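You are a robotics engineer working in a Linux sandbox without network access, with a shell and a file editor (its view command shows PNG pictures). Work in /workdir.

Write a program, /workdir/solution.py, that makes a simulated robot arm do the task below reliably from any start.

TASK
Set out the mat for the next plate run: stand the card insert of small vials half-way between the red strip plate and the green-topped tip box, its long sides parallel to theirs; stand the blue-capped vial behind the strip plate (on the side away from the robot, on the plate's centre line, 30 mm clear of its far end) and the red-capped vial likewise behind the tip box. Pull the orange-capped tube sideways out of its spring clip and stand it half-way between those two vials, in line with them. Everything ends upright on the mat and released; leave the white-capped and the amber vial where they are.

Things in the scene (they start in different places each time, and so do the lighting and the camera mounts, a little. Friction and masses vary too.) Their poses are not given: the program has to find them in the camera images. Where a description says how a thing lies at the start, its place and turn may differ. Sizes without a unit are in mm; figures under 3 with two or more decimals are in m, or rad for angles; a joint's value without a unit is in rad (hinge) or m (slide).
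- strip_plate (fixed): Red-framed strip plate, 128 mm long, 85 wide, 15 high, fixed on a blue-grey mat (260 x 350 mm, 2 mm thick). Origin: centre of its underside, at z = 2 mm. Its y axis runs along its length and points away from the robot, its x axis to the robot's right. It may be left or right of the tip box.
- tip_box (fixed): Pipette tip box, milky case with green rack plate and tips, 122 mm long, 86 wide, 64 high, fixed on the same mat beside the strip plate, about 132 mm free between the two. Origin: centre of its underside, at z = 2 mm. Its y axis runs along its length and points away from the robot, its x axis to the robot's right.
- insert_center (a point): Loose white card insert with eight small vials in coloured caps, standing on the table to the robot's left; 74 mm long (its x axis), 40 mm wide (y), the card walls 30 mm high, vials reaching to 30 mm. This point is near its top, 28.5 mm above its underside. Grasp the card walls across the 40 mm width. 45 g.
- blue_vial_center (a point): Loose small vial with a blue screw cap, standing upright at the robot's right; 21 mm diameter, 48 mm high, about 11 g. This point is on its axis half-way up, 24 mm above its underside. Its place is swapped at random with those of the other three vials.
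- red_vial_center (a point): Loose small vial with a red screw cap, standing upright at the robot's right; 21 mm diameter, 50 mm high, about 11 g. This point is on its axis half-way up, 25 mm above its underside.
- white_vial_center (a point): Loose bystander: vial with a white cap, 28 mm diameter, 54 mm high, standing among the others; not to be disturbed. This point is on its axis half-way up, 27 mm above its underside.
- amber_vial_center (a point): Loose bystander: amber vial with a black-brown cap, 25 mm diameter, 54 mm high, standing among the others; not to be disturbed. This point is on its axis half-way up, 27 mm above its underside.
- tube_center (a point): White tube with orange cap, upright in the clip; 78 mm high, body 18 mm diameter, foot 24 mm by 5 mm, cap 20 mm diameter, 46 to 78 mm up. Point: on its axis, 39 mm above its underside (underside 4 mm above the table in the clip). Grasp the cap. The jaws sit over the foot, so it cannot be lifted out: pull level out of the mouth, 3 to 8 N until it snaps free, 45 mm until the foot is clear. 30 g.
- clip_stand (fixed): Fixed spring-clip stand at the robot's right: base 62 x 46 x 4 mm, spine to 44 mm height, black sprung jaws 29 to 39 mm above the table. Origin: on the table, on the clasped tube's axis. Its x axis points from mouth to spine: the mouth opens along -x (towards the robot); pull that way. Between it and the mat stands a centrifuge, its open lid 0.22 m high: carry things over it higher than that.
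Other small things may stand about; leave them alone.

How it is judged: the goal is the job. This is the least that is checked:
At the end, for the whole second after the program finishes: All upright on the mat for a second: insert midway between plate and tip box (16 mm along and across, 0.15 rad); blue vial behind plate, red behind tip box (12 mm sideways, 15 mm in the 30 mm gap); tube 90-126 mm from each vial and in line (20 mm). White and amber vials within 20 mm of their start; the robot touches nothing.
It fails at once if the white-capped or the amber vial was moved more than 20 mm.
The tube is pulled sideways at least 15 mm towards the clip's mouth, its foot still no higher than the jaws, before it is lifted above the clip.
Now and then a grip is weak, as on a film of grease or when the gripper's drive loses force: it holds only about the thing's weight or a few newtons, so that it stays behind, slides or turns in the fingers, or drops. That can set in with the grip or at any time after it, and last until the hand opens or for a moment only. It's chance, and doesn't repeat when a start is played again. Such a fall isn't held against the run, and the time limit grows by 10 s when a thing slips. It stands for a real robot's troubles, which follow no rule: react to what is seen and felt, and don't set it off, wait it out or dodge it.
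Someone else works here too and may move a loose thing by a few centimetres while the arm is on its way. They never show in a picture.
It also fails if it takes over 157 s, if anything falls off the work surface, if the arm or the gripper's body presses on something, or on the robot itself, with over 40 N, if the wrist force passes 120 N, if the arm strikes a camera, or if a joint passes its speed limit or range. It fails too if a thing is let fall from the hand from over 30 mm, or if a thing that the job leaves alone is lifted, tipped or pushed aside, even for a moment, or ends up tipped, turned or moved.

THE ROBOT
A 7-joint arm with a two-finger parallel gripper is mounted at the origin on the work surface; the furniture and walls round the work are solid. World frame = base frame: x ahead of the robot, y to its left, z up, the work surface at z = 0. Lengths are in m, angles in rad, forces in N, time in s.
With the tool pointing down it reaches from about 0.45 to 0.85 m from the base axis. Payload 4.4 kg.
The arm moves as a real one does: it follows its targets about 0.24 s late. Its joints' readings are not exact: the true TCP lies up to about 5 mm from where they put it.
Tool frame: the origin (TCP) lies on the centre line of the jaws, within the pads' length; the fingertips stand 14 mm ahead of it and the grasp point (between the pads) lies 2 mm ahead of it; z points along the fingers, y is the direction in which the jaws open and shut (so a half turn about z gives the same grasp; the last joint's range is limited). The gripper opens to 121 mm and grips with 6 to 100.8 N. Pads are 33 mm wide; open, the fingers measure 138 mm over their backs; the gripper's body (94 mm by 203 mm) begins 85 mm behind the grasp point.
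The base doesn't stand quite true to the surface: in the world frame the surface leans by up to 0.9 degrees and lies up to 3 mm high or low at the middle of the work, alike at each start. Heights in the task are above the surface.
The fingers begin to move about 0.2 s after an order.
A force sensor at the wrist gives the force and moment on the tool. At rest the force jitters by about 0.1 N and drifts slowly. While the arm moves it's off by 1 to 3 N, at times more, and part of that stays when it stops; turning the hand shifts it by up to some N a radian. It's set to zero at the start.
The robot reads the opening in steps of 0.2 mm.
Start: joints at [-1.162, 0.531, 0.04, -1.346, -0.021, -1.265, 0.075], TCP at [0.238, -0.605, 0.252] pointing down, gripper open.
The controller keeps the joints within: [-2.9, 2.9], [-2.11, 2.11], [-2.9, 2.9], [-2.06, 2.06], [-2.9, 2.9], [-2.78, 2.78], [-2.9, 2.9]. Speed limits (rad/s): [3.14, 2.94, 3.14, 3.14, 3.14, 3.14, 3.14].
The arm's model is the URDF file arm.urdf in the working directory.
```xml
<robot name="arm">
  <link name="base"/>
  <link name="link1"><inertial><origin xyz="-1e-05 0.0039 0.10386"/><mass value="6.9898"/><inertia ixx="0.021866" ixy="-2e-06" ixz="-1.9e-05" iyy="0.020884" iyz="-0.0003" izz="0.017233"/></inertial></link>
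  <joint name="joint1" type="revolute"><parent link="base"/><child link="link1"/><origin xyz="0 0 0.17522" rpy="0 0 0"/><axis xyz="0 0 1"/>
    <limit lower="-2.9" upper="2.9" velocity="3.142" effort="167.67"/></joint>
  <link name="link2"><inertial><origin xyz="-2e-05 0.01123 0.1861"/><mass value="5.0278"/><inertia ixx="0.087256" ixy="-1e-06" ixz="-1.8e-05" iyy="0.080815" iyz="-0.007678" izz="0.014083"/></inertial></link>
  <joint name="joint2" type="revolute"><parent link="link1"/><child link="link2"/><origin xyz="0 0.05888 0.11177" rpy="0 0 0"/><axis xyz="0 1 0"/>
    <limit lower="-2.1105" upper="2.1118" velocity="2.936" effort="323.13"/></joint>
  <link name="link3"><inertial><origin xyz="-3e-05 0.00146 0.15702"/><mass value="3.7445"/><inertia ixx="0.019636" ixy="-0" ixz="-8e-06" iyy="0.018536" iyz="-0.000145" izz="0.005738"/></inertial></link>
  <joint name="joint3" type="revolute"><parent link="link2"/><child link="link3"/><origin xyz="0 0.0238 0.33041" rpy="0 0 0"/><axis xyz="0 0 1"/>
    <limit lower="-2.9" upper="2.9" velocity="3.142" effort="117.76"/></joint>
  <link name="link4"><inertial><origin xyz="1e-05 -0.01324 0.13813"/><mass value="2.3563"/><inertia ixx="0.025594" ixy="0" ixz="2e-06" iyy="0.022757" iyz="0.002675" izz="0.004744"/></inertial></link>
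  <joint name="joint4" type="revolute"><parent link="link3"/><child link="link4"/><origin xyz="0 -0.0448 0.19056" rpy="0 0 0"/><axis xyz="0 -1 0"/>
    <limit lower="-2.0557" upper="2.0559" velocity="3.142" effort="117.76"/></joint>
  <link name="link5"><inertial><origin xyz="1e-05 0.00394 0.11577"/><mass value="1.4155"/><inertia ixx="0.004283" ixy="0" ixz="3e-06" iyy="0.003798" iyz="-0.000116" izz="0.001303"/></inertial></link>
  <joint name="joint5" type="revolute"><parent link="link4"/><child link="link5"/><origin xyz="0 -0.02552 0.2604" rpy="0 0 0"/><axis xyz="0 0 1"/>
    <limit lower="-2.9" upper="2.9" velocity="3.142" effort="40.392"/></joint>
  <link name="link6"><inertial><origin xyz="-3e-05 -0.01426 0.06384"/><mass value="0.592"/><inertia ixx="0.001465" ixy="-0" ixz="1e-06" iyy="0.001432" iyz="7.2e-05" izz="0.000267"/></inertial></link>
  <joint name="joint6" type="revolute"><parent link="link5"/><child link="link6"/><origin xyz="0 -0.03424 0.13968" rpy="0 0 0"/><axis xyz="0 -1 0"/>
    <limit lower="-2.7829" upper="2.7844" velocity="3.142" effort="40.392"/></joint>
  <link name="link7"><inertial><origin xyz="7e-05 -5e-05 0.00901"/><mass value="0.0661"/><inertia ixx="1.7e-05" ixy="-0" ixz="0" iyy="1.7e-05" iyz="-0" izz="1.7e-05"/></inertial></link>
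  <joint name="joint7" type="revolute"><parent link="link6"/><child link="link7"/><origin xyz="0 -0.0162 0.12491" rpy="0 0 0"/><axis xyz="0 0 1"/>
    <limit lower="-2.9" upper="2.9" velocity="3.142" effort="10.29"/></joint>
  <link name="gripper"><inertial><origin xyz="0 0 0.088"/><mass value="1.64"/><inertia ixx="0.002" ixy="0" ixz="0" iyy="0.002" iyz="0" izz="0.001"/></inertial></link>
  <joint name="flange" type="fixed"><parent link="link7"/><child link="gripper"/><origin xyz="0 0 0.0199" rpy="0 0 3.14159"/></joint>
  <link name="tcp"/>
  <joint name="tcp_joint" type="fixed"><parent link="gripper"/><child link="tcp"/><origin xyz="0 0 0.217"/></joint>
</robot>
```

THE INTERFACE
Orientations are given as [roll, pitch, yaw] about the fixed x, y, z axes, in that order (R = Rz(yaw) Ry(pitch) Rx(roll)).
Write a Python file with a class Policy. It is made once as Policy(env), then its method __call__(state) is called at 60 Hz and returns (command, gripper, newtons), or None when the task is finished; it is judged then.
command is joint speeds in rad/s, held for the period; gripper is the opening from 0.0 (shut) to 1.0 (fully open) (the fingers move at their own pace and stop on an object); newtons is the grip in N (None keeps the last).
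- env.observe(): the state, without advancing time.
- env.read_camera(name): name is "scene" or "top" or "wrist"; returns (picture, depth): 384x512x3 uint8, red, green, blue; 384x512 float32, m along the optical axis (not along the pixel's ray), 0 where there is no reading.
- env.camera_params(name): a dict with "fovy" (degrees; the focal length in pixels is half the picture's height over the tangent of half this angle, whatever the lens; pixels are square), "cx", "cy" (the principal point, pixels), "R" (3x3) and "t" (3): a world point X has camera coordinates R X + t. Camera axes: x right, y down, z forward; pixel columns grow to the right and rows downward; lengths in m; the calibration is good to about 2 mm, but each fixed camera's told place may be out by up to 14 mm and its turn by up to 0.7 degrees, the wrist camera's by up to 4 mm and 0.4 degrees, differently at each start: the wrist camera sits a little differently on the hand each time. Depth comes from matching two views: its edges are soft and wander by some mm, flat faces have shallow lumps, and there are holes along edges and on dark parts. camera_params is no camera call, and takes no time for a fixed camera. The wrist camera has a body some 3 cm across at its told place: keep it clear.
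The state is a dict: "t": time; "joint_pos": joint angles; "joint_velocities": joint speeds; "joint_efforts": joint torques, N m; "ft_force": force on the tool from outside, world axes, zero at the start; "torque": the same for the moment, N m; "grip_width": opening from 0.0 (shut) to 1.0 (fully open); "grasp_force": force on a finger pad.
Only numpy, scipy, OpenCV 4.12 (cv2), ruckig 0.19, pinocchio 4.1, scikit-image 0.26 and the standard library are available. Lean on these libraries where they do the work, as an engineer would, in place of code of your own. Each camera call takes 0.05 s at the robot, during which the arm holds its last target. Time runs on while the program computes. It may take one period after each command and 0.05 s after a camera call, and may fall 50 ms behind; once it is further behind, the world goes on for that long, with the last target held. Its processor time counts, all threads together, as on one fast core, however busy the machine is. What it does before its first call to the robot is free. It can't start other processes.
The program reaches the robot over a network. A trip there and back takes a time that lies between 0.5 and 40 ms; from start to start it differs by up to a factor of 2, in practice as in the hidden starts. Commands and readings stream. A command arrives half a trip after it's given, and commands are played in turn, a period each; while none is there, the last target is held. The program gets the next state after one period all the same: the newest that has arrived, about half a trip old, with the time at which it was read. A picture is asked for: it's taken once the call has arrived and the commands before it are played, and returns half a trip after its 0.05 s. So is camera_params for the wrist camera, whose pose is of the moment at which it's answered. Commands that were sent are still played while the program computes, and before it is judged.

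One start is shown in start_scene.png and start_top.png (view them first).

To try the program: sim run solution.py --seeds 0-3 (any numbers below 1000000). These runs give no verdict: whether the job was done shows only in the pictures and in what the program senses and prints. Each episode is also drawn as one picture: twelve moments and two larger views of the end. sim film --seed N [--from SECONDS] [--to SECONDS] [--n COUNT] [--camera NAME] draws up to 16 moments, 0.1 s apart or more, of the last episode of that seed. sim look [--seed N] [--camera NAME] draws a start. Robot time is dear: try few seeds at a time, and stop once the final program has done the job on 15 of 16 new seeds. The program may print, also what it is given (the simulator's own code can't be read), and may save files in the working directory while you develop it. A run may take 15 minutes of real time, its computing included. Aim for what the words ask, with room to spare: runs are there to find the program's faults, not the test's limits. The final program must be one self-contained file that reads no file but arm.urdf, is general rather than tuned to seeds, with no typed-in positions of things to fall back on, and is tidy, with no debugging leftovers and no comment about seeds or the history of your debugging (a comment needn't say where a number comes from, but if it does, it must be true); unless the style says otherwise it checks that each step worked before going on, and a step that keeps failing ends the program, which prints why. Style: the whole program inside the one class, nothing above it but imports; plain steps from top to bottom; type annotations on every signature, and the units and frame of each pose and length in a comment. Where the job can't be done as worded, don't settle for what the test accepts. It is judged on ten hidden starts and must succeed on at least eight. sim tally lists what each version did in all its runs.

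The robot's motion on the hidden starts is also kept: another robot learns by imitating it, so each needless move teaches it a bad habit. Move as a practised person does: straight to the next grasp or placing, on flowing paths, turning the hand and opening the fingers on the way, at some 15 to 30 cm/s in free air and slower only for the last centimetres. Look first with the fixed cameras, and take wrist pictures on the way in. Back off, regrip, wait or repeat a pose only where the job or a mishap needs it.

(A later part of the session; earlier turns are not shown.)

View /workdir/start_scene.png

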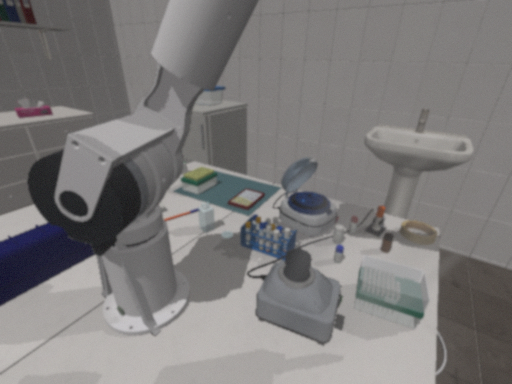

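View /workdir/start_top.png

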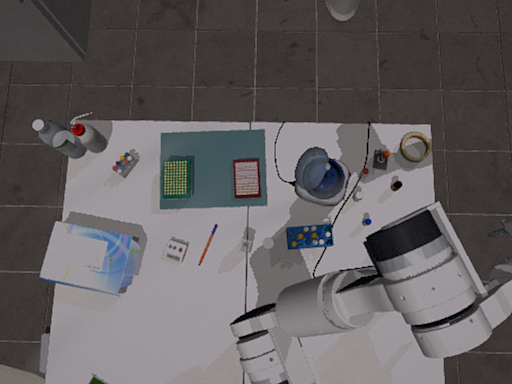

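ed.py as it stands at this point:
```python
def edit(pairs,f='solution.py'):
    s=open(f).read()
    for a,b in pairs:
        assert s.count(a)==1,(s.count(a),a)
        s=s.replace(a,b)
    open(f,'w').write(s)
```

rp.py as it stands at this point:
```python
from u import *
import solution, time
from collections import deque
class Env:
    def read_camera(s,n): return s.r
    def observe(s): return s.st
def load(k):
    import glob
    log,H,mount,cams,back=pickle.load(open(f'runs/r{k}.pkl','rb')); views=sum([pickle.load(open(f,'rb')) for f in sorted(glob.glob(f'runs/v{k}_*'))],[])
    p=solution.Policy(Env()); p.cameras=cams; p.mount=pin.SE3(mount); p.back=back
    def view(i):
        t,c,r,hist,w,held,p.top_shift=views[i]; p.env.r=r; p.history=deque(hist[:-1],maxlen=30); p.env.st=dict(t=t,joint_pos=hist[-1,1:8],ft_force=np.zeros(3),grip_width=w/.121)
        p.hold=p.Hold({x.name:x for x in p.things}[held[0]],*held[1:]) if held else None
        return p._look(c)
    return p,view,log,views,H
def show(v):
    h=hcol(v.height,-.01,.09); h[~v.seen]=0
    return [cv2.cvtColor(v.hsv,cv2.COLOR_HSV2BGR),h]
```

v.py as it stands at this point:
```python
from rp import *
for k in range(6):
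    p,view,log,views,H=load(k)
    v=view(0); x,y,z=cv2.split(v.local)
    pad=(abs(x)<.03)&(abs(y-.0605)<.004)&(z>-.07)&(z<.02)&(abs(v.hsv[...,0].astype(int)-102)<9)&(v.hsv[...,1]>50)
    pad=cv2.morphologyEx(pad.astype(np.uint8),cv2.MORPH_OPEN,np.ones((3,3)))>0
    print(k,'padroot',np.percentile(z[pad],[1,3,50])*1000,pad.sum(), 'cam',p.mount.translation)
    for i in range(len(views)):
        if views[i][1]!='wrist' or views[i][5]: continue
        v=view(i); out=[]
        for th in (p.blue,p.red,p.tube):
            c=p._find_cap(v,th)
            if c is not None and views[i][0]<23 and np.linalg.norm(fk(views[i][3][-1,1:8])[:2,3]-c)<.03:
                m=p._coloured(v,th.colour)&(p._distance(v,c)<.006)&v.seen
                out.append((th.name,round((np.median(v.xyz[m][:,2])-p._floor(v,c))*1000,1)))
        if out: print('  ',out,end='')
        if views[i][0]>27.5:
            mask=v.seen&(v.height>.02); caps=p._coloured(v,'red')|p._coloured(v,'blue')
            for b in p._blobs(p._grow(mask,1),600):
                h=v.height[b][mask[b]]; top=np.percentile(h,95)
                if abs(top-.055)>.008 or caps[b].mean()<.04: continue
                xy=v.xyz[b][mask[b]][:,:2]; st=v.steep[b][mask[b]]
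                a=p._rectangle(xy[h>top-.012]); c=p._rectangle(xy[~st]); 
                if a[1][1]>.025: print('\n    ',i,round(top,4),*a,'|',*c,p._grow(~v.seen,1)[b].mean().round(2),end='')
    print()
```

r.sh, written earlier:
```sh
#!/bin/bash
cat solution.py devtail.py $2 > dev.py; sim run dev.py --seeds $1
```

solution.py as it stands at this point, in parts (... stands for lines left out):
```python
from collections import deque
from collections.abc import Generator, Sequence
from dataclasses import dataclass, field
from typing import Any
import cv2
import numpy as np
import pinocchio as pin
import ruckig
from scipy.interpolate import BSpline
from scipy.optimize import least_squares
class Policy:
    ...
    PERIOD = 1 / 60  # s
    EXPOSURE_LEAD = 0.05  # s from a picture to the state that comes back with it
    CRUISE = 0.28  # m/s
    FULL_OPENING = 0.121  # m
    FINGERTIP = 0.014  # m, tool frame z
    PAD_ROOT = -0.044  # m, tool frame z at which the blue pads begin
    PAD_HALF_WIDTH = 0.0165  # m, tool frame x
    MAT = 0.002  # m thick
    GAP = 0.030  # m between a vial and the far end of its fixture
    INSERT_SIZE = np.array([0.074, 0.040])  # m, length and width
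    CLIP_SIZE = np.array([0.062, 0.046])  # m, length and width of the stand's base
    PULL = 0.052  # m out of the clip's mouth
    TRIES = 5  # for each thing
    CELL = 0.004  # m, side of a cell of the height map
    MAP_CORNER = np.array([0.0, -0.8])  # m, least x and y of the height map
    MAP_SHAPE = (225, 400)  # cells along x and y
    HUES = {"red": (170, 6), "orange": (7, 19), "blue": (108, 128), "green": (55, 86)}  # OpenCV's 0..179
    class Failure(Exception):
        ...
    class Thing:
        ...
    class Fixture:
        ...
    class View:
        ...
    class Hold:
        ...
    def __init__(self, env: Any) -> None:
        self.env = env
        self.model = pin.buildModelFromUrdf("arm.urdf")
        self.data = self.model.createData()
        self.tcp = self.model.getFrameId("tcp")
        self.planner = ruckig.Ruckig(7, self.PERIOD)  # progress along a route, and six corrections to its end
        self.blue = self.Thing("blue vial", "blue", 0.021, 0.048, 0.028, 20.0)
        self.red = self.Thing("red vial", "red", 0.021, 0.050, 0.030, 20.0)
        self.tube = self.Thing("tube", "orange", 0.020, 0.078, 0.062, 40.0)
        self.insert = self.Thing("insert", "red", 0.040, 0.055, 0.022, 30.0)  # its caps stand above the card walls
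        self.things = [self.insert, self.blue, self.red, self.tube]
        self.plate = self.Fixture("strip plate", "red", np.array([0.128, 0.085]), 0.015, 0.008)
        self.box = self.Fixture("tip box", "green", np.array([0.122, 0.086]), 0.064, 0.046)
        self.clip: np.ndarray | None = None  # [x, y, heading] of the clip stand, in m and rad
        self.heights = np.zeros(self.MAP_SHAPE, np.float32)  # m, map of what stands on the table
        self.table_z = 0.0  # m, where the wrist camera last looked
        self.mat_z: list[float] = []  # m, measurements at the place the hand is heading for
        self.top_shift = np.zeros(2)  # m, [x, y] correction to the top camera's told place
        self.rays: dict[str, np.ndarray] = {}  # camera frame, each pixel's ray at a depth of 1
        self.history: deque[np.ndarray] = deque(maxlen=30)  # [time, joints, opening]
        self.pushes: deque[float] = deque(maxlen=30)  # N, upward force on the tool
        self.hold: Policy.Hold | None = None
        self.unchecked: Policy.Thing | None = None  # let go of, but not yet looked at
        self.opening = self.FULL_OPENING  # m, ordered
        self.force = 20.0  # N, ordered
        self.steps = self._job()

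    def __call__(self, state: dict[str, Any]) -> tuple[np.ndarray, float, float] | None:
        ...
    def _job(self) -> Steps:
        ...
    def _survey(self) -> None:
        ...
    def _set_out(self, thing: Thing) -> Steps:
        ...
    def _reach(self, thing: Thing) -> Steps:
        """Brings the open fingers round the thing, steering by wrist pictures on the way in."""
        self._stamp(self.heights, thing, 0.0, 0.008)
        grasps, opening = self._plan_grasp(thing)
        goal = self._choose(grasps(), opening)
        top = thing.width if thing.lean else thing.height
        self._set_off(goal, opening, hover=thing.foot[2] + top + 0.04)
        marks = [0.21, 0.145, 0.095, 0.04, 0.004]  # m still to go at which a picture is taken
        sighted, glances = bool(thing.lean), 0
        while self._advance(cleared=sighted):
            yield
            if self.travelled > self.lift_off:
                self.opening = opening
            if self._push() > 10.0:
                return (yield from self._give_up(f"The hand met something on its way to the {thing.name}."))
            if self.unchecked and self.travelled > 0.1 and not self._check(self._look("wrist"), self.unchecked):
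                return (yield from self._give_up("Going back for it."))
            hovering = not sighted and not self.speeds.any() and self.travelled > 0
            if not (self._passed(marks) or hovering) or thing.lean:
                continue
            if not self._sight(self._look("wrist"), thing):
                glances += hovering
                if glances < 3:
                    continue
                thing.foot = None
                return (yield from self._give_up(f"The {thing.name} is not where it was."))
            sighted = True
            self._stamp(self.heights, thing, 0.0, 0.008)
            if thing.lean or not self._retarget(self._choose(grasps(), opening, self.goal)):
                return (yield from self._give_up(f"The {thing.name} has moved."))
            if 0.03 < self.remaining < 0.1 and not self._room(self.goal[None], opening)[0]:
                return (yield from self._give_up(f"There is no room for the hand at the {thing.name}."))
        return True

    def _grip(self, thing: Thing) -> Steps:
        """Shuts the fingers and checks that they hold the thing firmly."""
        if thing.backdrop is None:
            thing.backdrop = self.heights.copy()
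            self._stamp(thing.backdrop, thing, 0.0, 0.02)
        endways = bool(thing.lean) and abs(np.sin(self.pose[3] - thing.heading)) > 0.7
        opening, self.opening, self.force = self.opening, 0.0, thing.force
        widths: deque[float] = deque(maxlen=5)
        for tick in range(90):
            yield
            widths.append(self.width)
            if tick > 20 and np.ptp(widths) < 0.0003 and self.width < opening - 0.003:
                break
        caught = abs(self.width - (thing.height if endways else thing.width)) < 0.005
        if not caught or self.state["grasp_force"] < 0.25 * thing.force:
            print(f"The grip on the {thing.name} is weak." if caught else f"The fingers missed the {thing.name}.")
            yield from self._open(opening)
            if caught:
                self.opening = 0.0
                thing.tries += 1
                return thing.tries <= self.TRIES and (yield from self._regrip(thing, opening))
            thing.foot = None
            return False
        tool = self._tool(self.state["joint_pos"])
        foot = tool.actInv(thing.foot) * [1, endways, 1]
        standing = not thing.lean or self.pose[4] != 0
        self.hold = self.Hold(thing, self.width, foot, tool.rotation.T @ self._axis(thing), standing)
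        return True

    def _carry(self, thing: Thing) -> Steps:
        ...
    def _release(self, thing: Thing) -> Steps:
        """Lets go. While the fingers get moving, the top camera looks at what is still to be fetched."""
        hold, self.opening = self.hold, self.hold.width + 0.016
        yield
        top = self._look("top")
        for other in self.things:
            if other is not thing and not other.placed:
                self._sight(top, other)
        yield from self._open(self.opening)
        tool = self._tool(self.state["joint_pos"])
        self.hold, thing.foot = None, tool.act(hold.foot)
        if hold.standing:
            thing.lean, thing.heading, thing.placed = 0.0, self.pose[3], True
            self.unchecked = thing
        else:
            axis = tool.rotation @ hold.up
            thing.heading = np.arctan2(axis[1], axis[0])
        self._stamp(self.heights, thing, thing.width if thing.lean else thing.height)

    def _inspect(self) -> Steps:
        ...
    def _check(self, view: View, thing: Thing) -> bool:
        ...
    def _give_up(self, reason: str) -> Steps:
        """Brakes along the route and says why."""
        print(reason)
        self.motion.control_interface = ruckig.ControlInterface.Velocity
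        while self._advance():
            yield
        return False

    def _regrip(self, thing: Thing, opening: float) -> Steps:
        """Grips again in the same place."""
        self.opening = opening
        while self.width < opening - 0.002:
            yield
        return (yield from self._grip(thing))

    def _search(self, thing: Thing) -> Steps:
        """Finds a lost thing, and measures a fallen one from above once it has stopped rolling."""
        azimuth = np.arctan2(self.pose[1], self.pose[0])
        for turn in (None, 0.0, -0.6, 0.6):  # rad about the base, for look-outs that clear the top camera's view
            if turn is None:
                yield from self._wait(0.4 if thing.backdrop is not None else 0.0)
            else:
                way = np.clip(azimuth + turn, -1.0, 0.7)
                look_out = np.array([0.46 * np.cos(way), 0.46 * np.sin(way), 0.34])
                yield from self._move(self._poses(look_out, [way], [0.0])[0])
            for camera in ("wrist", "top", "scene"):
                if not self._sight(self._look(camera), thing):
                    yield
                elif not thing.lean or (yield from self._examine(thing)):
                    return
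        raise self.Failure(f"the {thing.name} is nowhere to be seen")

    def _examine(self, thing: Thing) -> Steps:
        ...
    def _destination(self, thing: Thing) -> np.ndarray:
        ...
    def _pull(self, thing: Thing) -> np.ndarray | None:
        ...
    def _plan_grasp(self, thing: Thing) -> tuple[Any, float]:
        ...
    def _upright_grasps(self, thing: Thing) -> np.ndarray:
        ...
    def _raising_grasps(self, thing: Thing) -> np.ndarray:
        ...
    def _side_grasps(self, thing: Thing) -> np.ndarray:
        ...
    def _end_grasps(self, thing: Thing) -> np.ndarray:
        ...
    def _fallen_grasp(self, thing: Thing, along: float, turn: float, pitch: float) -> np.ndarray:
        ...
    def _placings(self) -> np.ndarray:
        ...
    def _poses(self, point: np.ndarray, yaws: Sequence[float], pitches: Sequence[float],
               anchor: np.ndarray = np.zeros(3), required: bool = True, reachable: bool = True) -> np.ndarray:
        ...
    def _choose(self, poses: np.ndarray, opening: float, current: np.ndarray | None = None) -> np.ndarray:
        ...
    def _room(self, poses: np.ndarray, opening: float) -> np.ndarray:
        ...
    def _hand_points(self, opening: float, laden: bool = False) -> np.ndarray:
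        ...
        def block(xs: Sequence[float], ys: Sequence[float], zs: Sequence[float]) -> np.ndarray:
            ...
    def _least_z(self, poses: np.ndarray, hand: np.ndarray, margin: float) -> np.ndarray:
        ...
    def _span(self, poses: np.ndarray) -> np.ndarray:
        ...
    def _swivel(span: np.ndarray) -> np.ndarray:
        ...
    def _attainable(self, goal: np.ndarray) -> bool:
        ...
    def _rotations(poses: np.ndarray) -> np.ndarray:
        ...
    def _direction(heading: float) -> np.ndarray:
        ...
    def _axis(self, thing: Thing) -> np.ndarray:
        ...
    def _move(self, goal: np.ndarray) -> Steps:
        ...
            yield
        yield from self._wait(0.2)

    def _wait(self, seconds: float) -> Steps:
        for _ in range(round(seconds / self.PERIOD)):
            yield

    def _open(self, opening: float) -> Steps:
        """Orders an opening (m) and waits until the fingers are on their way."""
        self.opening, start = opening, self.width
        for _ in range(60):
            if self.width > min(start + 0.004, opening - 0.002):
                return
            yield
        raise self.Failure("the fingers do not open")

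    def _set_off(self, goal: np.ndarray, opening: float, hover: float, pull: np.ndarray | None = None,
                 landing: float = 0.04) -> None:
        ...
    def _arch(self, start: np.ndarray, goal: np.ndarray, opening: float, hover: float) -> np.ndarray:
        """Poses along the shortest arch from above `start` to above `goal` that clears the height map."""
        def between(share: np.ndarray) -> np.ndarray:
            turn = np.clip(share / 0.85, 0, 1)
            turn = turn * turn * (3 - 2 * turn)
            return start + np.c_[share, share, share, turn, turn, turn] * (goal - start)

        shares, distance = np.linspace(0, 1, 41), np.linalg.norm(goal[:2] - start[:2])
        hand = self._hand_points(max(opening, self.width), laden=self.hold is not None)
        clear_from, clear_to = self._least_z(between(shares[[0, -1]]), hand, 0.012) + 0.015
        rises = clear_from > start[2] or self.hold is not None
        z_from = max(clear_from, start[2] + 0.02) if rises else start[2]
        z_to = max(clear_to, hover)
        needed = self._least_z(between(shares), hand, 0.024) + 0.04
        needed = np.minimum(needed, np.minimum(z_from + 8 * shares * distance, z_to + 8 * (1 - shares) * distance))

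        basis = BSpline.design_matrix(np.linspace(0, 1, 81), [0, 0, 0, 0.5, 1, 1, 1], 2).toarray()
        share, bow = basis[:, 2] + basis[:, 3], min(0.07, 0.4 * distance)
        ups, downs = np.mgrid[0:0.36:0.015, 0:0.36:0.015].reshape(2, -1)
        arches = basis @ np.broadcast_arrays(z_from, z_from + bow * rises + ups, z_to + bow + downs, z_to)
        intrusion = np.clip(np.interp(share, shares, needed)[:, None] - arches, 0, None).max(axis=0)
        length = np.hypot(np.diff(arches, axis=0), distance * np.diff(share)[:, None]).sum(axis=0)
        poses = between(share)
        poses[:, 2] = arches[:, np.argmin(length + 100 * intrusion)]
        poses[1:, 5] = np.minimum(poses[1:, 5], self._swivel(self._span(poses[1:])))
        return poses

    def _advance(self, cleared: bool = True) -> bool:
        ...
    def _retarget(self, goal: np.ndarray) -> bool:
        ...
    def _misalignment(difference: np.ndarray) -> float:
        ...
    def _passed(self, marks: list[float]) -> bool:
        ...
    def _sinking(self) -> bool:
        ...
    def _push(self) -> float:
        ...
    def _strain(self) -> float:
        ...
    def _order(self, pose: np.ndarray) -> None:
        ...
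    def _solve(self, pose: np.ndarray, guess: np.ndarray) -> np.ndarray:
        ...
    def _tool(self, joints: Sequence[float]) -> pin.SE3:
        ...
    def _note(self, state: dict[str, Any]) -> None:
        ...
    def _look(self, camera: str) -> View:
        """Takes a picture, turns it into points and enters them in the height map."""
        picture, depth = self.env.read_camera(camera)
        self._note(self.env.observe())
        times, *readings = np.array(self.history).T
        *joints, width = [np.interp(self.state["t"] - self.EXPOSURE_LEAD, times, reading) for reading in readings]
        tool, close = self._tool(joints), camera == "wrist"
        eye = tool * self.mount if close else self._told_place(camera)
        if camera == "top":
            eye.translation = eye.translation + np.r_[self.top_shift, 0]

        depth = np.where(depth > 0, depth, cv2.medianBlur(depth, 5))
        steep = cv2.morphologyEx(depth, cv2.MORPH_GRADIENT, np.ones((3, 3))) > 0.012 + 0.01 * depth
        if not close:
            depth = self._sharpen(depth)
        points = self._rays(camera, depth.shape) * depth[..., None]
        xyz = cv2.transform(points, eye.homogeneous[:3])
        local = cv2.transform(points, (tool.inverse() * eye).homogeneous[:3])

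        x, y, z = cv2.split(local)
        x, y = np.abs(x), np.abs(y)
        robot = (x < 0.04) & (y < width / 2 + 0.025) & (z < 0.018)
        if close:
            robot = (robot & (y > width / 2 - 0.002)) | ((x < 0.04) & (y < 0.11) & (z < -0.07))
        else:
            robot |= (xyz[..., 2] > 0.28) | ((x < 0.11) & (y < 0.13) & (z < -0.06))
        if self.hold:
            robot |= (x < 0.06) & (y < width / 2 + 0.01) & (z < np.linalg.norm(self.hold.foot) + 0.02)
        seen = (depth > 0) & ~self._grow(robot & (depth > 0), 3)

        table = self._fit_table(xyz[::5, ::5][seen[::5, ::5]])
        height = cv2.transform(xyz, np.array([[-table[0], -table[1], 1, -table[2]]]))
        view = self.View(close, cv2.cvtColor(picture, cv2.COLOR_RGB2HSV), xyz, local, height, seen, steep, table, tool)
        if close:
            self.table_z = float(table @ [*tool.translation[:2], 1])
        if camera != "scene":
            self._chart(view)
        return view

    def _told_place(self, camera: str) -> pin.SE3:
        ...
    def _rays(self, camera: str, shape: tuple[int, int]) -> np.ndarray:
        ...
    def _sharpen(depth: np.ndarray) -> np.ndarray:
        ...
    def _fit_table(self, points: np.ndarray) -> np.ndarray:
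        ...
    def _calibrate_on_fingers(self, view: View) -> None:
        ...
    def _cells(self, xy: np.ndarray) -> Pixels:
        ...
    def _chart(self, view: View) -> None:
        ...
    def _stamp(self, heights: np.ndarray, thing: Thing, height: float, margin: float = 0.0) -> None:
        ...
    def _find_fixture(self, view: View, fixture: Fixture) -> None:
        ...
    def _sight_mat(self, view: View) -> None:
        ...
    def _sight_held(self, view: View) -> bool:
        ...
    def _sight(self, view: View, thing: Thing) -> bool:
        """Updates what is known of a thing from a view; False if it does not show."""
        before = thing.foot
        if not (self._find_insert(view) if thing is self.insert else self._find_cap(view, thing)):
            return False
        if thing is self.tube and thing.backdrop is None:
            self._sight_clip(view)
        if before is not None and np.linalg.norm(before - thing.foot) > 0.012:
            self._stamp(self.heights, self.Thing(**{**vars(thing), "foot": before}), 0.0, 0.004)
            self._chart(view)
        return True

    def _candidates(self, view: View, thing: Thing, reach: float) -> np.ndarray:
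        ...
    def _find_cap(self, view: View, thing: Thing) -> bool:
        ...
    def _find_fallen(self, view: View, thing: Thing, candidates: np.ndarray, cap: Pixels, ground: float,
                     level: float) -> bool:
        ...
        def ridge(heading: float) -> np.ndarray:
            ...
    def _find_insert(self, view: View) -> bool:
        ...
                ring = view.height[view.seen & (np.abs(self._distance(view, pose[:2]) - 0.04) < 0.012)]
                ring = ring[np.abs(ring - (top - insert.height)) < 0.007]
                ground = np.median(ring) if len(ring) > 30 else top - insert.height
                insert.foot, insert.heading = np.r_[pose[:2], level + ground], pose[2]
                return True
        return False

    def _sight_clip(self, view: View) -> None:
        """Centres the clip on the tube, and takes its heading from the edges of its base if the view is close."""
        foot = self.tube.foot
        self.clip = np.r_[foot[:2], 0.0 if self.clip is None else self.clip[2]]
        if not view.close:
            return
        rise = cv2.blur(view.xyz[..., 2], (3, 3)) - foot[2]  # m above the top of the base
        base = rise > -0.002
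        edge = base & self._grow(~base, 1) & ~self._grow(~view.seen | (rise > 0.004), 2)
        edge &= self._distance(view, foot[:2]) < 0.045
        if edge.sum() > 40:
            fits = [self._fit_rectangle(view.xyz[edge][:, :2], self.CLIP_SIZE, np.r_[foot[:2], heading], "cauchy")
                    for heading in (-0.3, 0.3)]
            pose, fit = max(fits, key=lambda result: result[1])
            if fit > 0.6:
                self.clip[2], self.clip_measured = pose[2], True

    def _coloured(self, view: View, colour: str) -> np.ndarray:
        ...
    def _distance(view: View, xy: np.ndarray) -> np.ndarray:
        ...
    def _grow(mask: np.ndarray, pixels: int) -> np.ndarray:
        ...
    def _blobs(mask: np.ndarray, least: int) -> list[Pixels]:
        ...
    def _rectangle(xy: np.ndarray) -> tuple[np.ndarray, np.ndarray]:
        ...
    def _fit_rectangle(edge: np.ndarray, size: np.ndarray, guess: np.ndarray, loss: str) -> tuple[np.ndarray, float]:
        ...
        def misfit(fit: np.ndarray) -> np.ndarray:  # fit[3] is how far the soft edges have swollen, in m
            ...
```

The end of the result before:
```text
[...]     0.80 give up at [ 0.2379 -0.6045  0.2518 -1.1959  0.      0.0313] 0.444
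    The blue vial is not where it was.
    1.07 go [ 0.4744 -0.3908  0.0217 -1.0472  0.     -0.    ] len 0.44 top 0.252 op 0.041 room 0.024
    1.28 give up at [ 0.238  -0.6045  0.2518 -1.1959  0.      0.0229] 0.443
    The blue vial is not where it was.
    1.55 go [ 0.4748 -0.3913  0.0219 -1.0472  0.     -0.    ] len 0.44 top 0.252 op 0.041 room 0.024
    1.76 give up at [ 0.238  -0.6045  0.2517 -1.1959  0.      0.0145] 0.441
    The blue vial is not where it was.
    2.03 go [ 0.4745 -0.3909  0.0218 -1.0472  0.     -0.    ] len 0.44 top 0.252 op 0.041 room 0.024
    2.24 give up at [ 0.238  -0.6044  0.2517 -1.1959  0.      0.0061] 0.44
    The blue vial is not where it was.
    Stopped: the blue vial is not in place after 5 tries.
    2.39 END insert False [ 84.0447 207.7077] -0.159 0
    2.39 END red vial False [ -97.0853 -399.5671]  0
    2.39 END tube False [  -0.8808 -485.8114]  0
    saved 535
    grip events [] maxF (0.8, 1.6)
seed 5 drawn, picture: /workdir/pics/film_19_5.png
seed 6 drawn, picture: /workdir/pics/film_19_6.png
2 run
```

```bash
cd /workdir; python3 - <<'E'
from ed import edit
s=open('solution.py').read()
a=s.index("        opening, self.opening, self.force = self.opening, 0.0"); b=s.index("        tool = self._tool(self.state[\"joint_pos\"])\n        foot =")
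s=s[:a]+'''        opening = self.opening
        for _ in range(3):
            yield from self._shut(thing.force)
            if abs(self.width - (thing.height if endways else thing.width)) > 0.005:
                print(f"The fingers missed the {thing.name}.")
                yield from self._open(max(opening, self.width + 0.006))
                thing.foot = None
                return False
            if self.state["grasp_force"] > 0.25 * thing.force:
                break
            print(f"The grip on the {thing.name} is weak.")
            yield from self._open(opening)
            yield from self._wait(0.1)
        else:
            raise self.Failure(f"the gripper has no force to hold the {thing.name}")
'''+s[b:]
a=s.index("    def _regrip"); b=s.index("    def _search")
s=s[:a]+s[b:]
open('solution.py','w').write(s)
edit([
("hovering = not sighted and not self.speeds.any() and self.travelled > 0","hovering = not sighted and self.remaining < self.descent + 0.001"),
("    def _open(self","""    def _shut(self, force: float) -> Steps:
        \"\"\"Shuts the fingers with `force` (N) and waits until they have stopped.\"\"\"
        self.opening, self.force = 0.0, force
        widths: deque[float] = deque(maxlen=5)
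        yield from self._wait(0.3)
        for _ in range(90):
            widths.append(self.width)
            if len(widths) == widths.maxlen and np.ptp(widths) < 0.0003:
                return
            yield

    def _open(self"""),
("        poses[1:, 5] = np.minimum(poses[1:, 5], self._swivel(self._span(poses[1:])))\n",
"        poses[:, 5] = np.minimum(poses[:, 5], self._swivel(self._span(poses)) + max(start[5], 0.0))\n"),
("""        if thing is self.tube and thing.backdrop is None:
            self._sight_clip(view)
""",""),
("""            self._chart(view)
        return True
""","""            self._chart(view)
        return self._sight_clip(view) if thing is self.tube and thing.backdrop is None else True
"""),
("def _sight_clip(self, view: View) -> None:","def _sight_clip(self, view: View) -> bool:"),
('''edges of its base if the view is close."""''','''edges of its base; False until that is known."""'''),
("        if not view.close:\n            return\n","        if not view.close:\n            return True\n"),
("self.clip[2], self.clip_measured = pose[2], True\n","self.clip[2], self.clip_measured = pose[2], True\n        return self.clip_measured\n"),
("        self.heights = np.zeros(","        self.clip_measured = False\n        self.heights = np.zeros("),
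])
E
./r.sh 5-6
```

```text
seed 5: ran (41.87 s, 0.08 s of it while the program computed)
  peaks (forces smoothed over 0.04 s; joint_speed as a share of its limit): {'wrist_N': 37.48, 'joint_speed': 0.34}
  printed:
    0.11 go [ 0.4844 -0.3567  0.0216 -1.0472  0.     -0.    ] len 0.48 top 0.252 op 0.041 room 0.024
    3.44 go [ 0.5613  0.0936  0.0301  0.9522  0.     -0.    ] len 0.93 top 0.298 op 0.036 room 0.012
    4.08 give up at [ 0.4902 -0.3563  0.1158 -1.0464  0.      0.    ] 0.846
    The red vial has slipped from the fingers or is stuck.
    5.08 sight 7 wrist red vial True [ 0.4888 -0.3625 -0.0024] hd 0.000 lean 0.00 
    5.08 go [ 0.4888 -0.3625  0.0276 -1.0472  0.     -0.    ] len 0.13 top 0.153 op 0.041 room 0.024
    5.15 sight 8 wrist red vial True [ 0.4889 -0.3625 -0.0024] hd 0.000 lean 0.00 
    5.58 sight 9 wrist red vial True [ 0.4889 -0.3627 -0.0022] hd 0.000 lean 0.00 
    5.92 sight 10 wrist red vial True [ 0.4884 -0.3629 -0.0038] hd 0.000 lean 0.00 
    6.36 sight 11 wrist red vial True [ 0.489  -0.3623 -0.002 ] hd 0.000 lean 0.00 
    7.06 go [ 0.5615  0.0938  0.0302  0.9522  0.     -0.    ] len 0.94 top 0.298 op 0.036 room 0.012
    12.07 go [ 0.3261 -0.3429  0.03    0.5236  0.     -0.3325] len 0.83 top 0.276 op 0.041 room 0.024
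    16.70 go [ 0.5814  0.3071  0.0255  0.6813  0.     -0.    ] len 0.98 top 0.283 op 0.036 room 0.024
    21.87 go [ 0.5457 -0.3104  0.065  -1.5708  0.     -0.    ] len 0.98 top 0.274 op 0.036 room 0.0
    27.13 go [ 0.573   0.2007  0.0628 -0.3576  0.     -0.    ] len 0.94 top 0.333 op 0.034 room 0.024
    32.53 go [ 0.5354  0.4306  0.0305 -0.4788  0.4    -0.    ] len 0.45 top 0.185 op 0.060 room 0.012
    35.83 go [ 0.47    0.2104  0.0331 -0.0956  0.3994 -0.    ] len 0.39 top 0.138 op 0.057 room 0.024
    38.89 go [ 0.4699  0.2104  0.1509 -0.0956  0.     -0.    ] len 0.18 top 0.151 op 0.057 room 0.024
    The mat is set out.
    40.42 END insert True [-0.2528 -0.158 ] -0.022 1
    40.42 END blue vial True [-0.4829 -1.0501]  1
    40.42 END red vial True [ 0.2764 -1.2547]  2
    40.42 END tube True [-0.5701  0.955 ]  1
    saved 536
    grip events [(3.54, 14.9, 20.2), (3.56, 8.3, 20.3), (3.58, 4.6, 20.5), (3.94, 0.0, 19.6), (3.96, 0.2, 19.0), (4.06, 0.0, 17.6), (28.15, 22.4, 17.8), (28.17, 12.5, 17.9)] maxF (40.0, 32.5)
seed 6: ran (37.13 s, 0.1 s of it while the program computed)
  peaks (forces smoothed over 0.04 s; joint_speed as a share of its limit): {'wrist_N': 23.48, 'joint_speed': 0.34}
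  printed:
    0.11 go [ 0.4755 -0.3922  0.0247 -1.0472  0.     -0.    ] len 0.44 top 0.252 op 0.041 room 0.024
    3.26 go [ 0.5918  0.3035  0.0282  0.9816  0.     -0.    ] len 1.10 top 0.304 op 0.036 room 0.024
    8.74 go [ 0.4804 -0.3136  0.0338  0.      0.     -0.    ] len 0.94 top 0.284 op 0.041 room 0.024
    13.76 go [ 0.5802  0.0871  0.0305 -0.0215  0.     -0.    ] len 0.77 top 0.287 op 0.036 room 0.024
    18.18 go [ 0.5841 -0.2909  0.0631 -1.5708  0.     -0.    ] len 0.73 top 0.256 op 0.032 room 0.004
    22.38 go [ 0.5883  0.1956  0.0642 -0.2967  0.     -0.    ] len 0.90 top 0.328 op 0.034 room 0.024
    27.77 go [ 0.5655  0.4068  0.0266 -0.2431 -0.2    -0.    ] len 0.42 top 0.186 op 0.060 room 0.008
    31.06 go [ 0.4839  0.1998  0.0319 -0.0355 -0.2013 -0.4865] len 0.40 top 0.141 op 0.057 room 0.024
    34.16 go [ 0.4838  0.1998  0.1522 -0.0346  0.     -0.    ] len 0.18 top 0.152 op 0.057 room 0.024
    The mat is set out.
    35.68 END insert True [ 1.1075 -1.6072] 0.01 1
    35.68 END blue vial True [-0.3071 -1.5294]  1
    35.68 END red vial True [-0.7494 -0.3458]  1
    35.68 END tube True [0.4396 0.7814]  1
    saved 535
    grip events [(3.34, 14.9, 20.0), (3.36, 8.3, 20.2), (3.38, 4.6, 20.3), (3.71, 20.0, 19.9)] maxF (24.7, 8.7)
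seed 5 drawn, picture: /workdir/pics/film_21_5.png
seed 6 drawn, picture: /workdir/pics/film_21_6.png
2 run
```

```bash
cd /workdir; cat > v.py <<'E'
from rp import *
ims=[]
for k in (536,535):
    p,view,log,views,H=load(k)
    for i in range(len(views)):
        if views[i][5] and views[i][1]=='wrist':
            v=view(i); hold=p.hold; x,y,z=cv2.split(v.local)
            b=(np.abs(x) < 0.04) & (np.abs(y) < hold.width / 2 - 0.004) & (np.abs(z + 0.015) < 0.045); t=z[b&~v.steep]
            pl=np.array([v.tool.translation[0],v.tool.translation[1]]); 
            print(k,i,hold.thing.name,len(t),np.round((np.percentile(t,[3,10,30])+hold.thing.height-hold.foot[2])*1000,1),hold.foot,end=' ')
            if hold.thing is p.tube:
                pl=[l for l in log if l[5]=='tube'][-1][1][:2]; mat = v.seen & (p._distance(v, pl) < 0.04) & (np.abs(v.height) < 0.004)
                if mat.sum()>100: print(np.median(v.height[mat])+v.table@[*pl,1],end='')
            print()
    for th in ('red vial','blue vial','tube','insert'):
        L=[l for l in log if l[5]==th][-26::3]
        print(th,[(round(l[1][2]*1000,1),round(fk(l[0]['joint_pos'])[2,3]*1000,1),round(l[0]['ft_force'][2])) for l in L].__repr__().replace('np.float64',''))
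    for i in range(len(views)):
        if views[i][1]=='top' and views[i][5] and views[i][5][0]=='tube':
            p.heights[:]=0; view(1); v=view(i); p._sight(v,p.insert); print(p.insert.foot); H0=p.heights.copy(); p._stamp(p.heights,p.insert,0,.008)
            ims+=[cv2.resize(hcol(h,0,.15)[::-1,::-1][40:130,30:150],None,fx=7,fy=7,interpolation=0) for h in (H0,p.heights)]
cv2.imwrite('a.png',grid(ims,2))
E
python3 v.py
```

View /workdir/a.png

```text
536 12 red vial 597 [-1.  -0.7  0.1] [-0.0011 -0.      0.0311] 
536 13 red vial 586 [-1.1 -0.6 -0. ] [-0.0011 -0.      0.0311] 
536 14 red vial 586 [-1.1 -0.6  0.1] [-0.0011 -0.      0.0311] 
536 15 red vial 592 [-1.1 -0.6  0.1] [-0.0011 -0.      0.0311] 
536 16 red vial 598 [-1.1 -0.7  0.1] [-0.0011 -0.      0.0311] 
536 24 blue vial 599 [-1.9 -1.6 -0.8] [-0.0002 -0.      0.029 ] 
536 25 blue vial 597 [-2.1 -1.5 -0.7] [-0.0002 -0.      0.029 ] 
536 26 blue vial 606 [-1.9 -1.5 -0.8] [-0.0002 -0.      0.029 ] 
536 27 blue vial 602 [-1.9 -1.4 -0.7] [-0.0002 -0.      0.029 ] 
536 28 blue vial 600 [-1.9 -1.4 -0.7] [-0.0002 -0.      0.029 ] 
536 36 tube 458 [2.7 3.2 3.8] [-0.0002  0.      0.0629] 
536 37 tube 461 [2.6 3.2 3.7] [-0.0002  0.      0.0629] 0.0023251720954179152
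536 38 tube 484 [2.6 3.1 3.7] [-0.0002  0.      0.0629] 0.002740972248519112
536 39 tube 455 [2.7 3.2 3.8] [-0.0002  0.      0.0629] 0.0017489037238957689
536 40 tube 466 [2.8 3.2 3.7] [-0.0002  0.      0.0629] 0.0034870937470251606
536 48 insert 3496 [-3.5 -2.4  1.9] [0.0113 0.     0.0272] 
536 49 insert 3513 [-3.7 -2.5  2. ] [0.0113 0.     0.0272] 
536 50 insert 3515 [-3.5 -2.4  2. ] [0.0113 0.     0.0272] 
536 51 insert 3518 [-3.5 -2.5  2. ] [0.0113 0.     0.0272] 
536 52 insert 3485 [-3.6 -2.5  2. ] [0.0113 0.     0.0272] 
red vial [((33.4), (41.7), 0), ((33.0), (39.8), 1), ((32.8), (38.2), 1), ((32.7), (36.9), -1), ((32.7), (35.9), 0), ((32.7), (34.6), 0), ((32.7), (34.3), 0), ((32.7), (34.1), 4), ((32.7), (34.0), 0)]
blue vial [((32.7), (41.6), 1), ((32.3), (39.6), 0), ((32.0), (37.9), 0), ((31.9), (36.5), -1), ((31.9), (35.4), 0), ((31.9), (34.6), 0), ((31.9), (33.6), 0), ((31.9), (33.4), 0), ((31.9), (33.2), 0)]
tube [((67.6), (79.7), 0), ((66.5), (77.0), -1), ((65.6), (74.6), 0), ((65.1), (72.6), -1), ((64.8), (70.9), -1), ((64.8), (70.4), 31), ((64.8), (70.4), 34), ((64.8), (70.4), 38), ((64.8), (69.7), -1)]
insert [((32.0), (40.2), -1), ((31.6), (38.3), -1), ((31.4), (36.7), -1), ((31.3), (35.4), -1), ((31.3), (34.4), -1), ((31.3), (33.1), -1), ((31.3), (32.8), 0), ((31.3), (32.5), -1), ((31.3), (32.3), 0)]
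[0.5354 0.4306 0.0006]
535 7 blue vial 713 [2.1 2.6 3.3] [-0.0008  0.      0.0292] 
535 8 blue vial 738 [2.1 2.6 3.3] [-0.0008  0.      0.0292] 
535 9 blue vial 719 [2.2 2.7 3.3] [-0.0008  0.      0.0292] 
535 10 blue vial 723 [2.2 2.6 3.4] [-0.0008  0.      0.0292] 
535 11 blue vial 739 [2.4 2.8 3.4] [-0.0008  0.      0.0292] 
535 19 red vial 763 [-1.  -0.6  0.1] [-0.0007 -0.      0.0311] 
535 20 red vial 765 [-1.  -0.6  0.1] [-0.0007 -0.      0.0311] 
535 21 red vial 751 [-1.  -0.6  0. ] [-0.0007 -0.      0.0311] 
535 22 red vial 755 [-1.  -0.6  0.1] [-0.0007 -0.      0.0311] 
535 23 red vial 758 [-1.  -0.6  0. ] [-0.0007 -0.      0.0311] 
535 31 tube 561 [-1.2 -0.8 -0.2] [-0.0008  0.      0.0634] 0.00385827591091657
535 32 tube 554 [-1.2 -0.8 -0.2] [-0.0008  0.      0.0634] 0.0038180702399012324
535 33 tube 564 [-1.1 -0.8 -0.2] [-0.0008  0.      0.0634] 0.003855923345838611
535 34 tube 564 [-1.1 -0.7 -0.1] [-0.0008  0.      0.0634] 0.003950022936728672
535 35 tube 573 [-1.3 -0.8 -0.1] [-0.0008  0.      0.0634] 0.004129471626354199
535 43 insert 2980 [-0.2  0.9  4.7] [-0.0054  0.      0.0259] 
535 44 insert 2934 [0.  1.  4.8] [-0.0054  0.      0.0259] 
535 45 insert 2993 [-0.   0.9  4.9] [-0.0054  0.      0.0259] 
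535 46 insert 2943 [-0.   1.   4.8] [-0.0054  0.      0.0259] 
535 47 insert 2918 [-0.1  1.   4.9] [-0.0054  0.      0.0259] 
red vial [((33.8), (41.9), -1), ((33.4), (40.0), 0), ((33.2), (38.4), 0), ((33.2), (37.2), 0), ((33.2), (36.2), 0), ((33.2), (35.0), 0), ((33.2), (34.7), 0), ((33.2), (34.5), 1), ((33.2), (34.4), 0)]
blue vial [((35.1), (46.8), -2), ((34.1), (44.2), -1), ((33.3), (41.9), 0), ((32.9), (40.0), 0), ((32.7), (38.4), 0), ((32.6), (37.3), 20), ((32.6), (37.3), 22), ((32.6), (37.2), 24), ((32.6), (36.9), 1)]
tube [((67.0), (75.3), 0), ((66.6), (73.4), 1), ((66.4), (71.8), -1), ((66.3), (70.5), -1), ((66.3), (69.5), -1), ((66.3), (68.3), 0), ((66.3), (67.9), 0), ((66.3), (67.7), -1), ((66.3), (67.5), 0)]
insert [((29.2), (37.7), -1), ((28.8), (35.7), -1), ((28.6), (34.0), -1), ((28.5), (32.7), 0), ((28.5), (31.7), 0), ((28.5), (30.4), 0), ((28.5), (30.0), 0), ((28.5), (29.8), 0), ((28.5), (29.6), 0)]
[0.5655 0.4068 0.0006]
```

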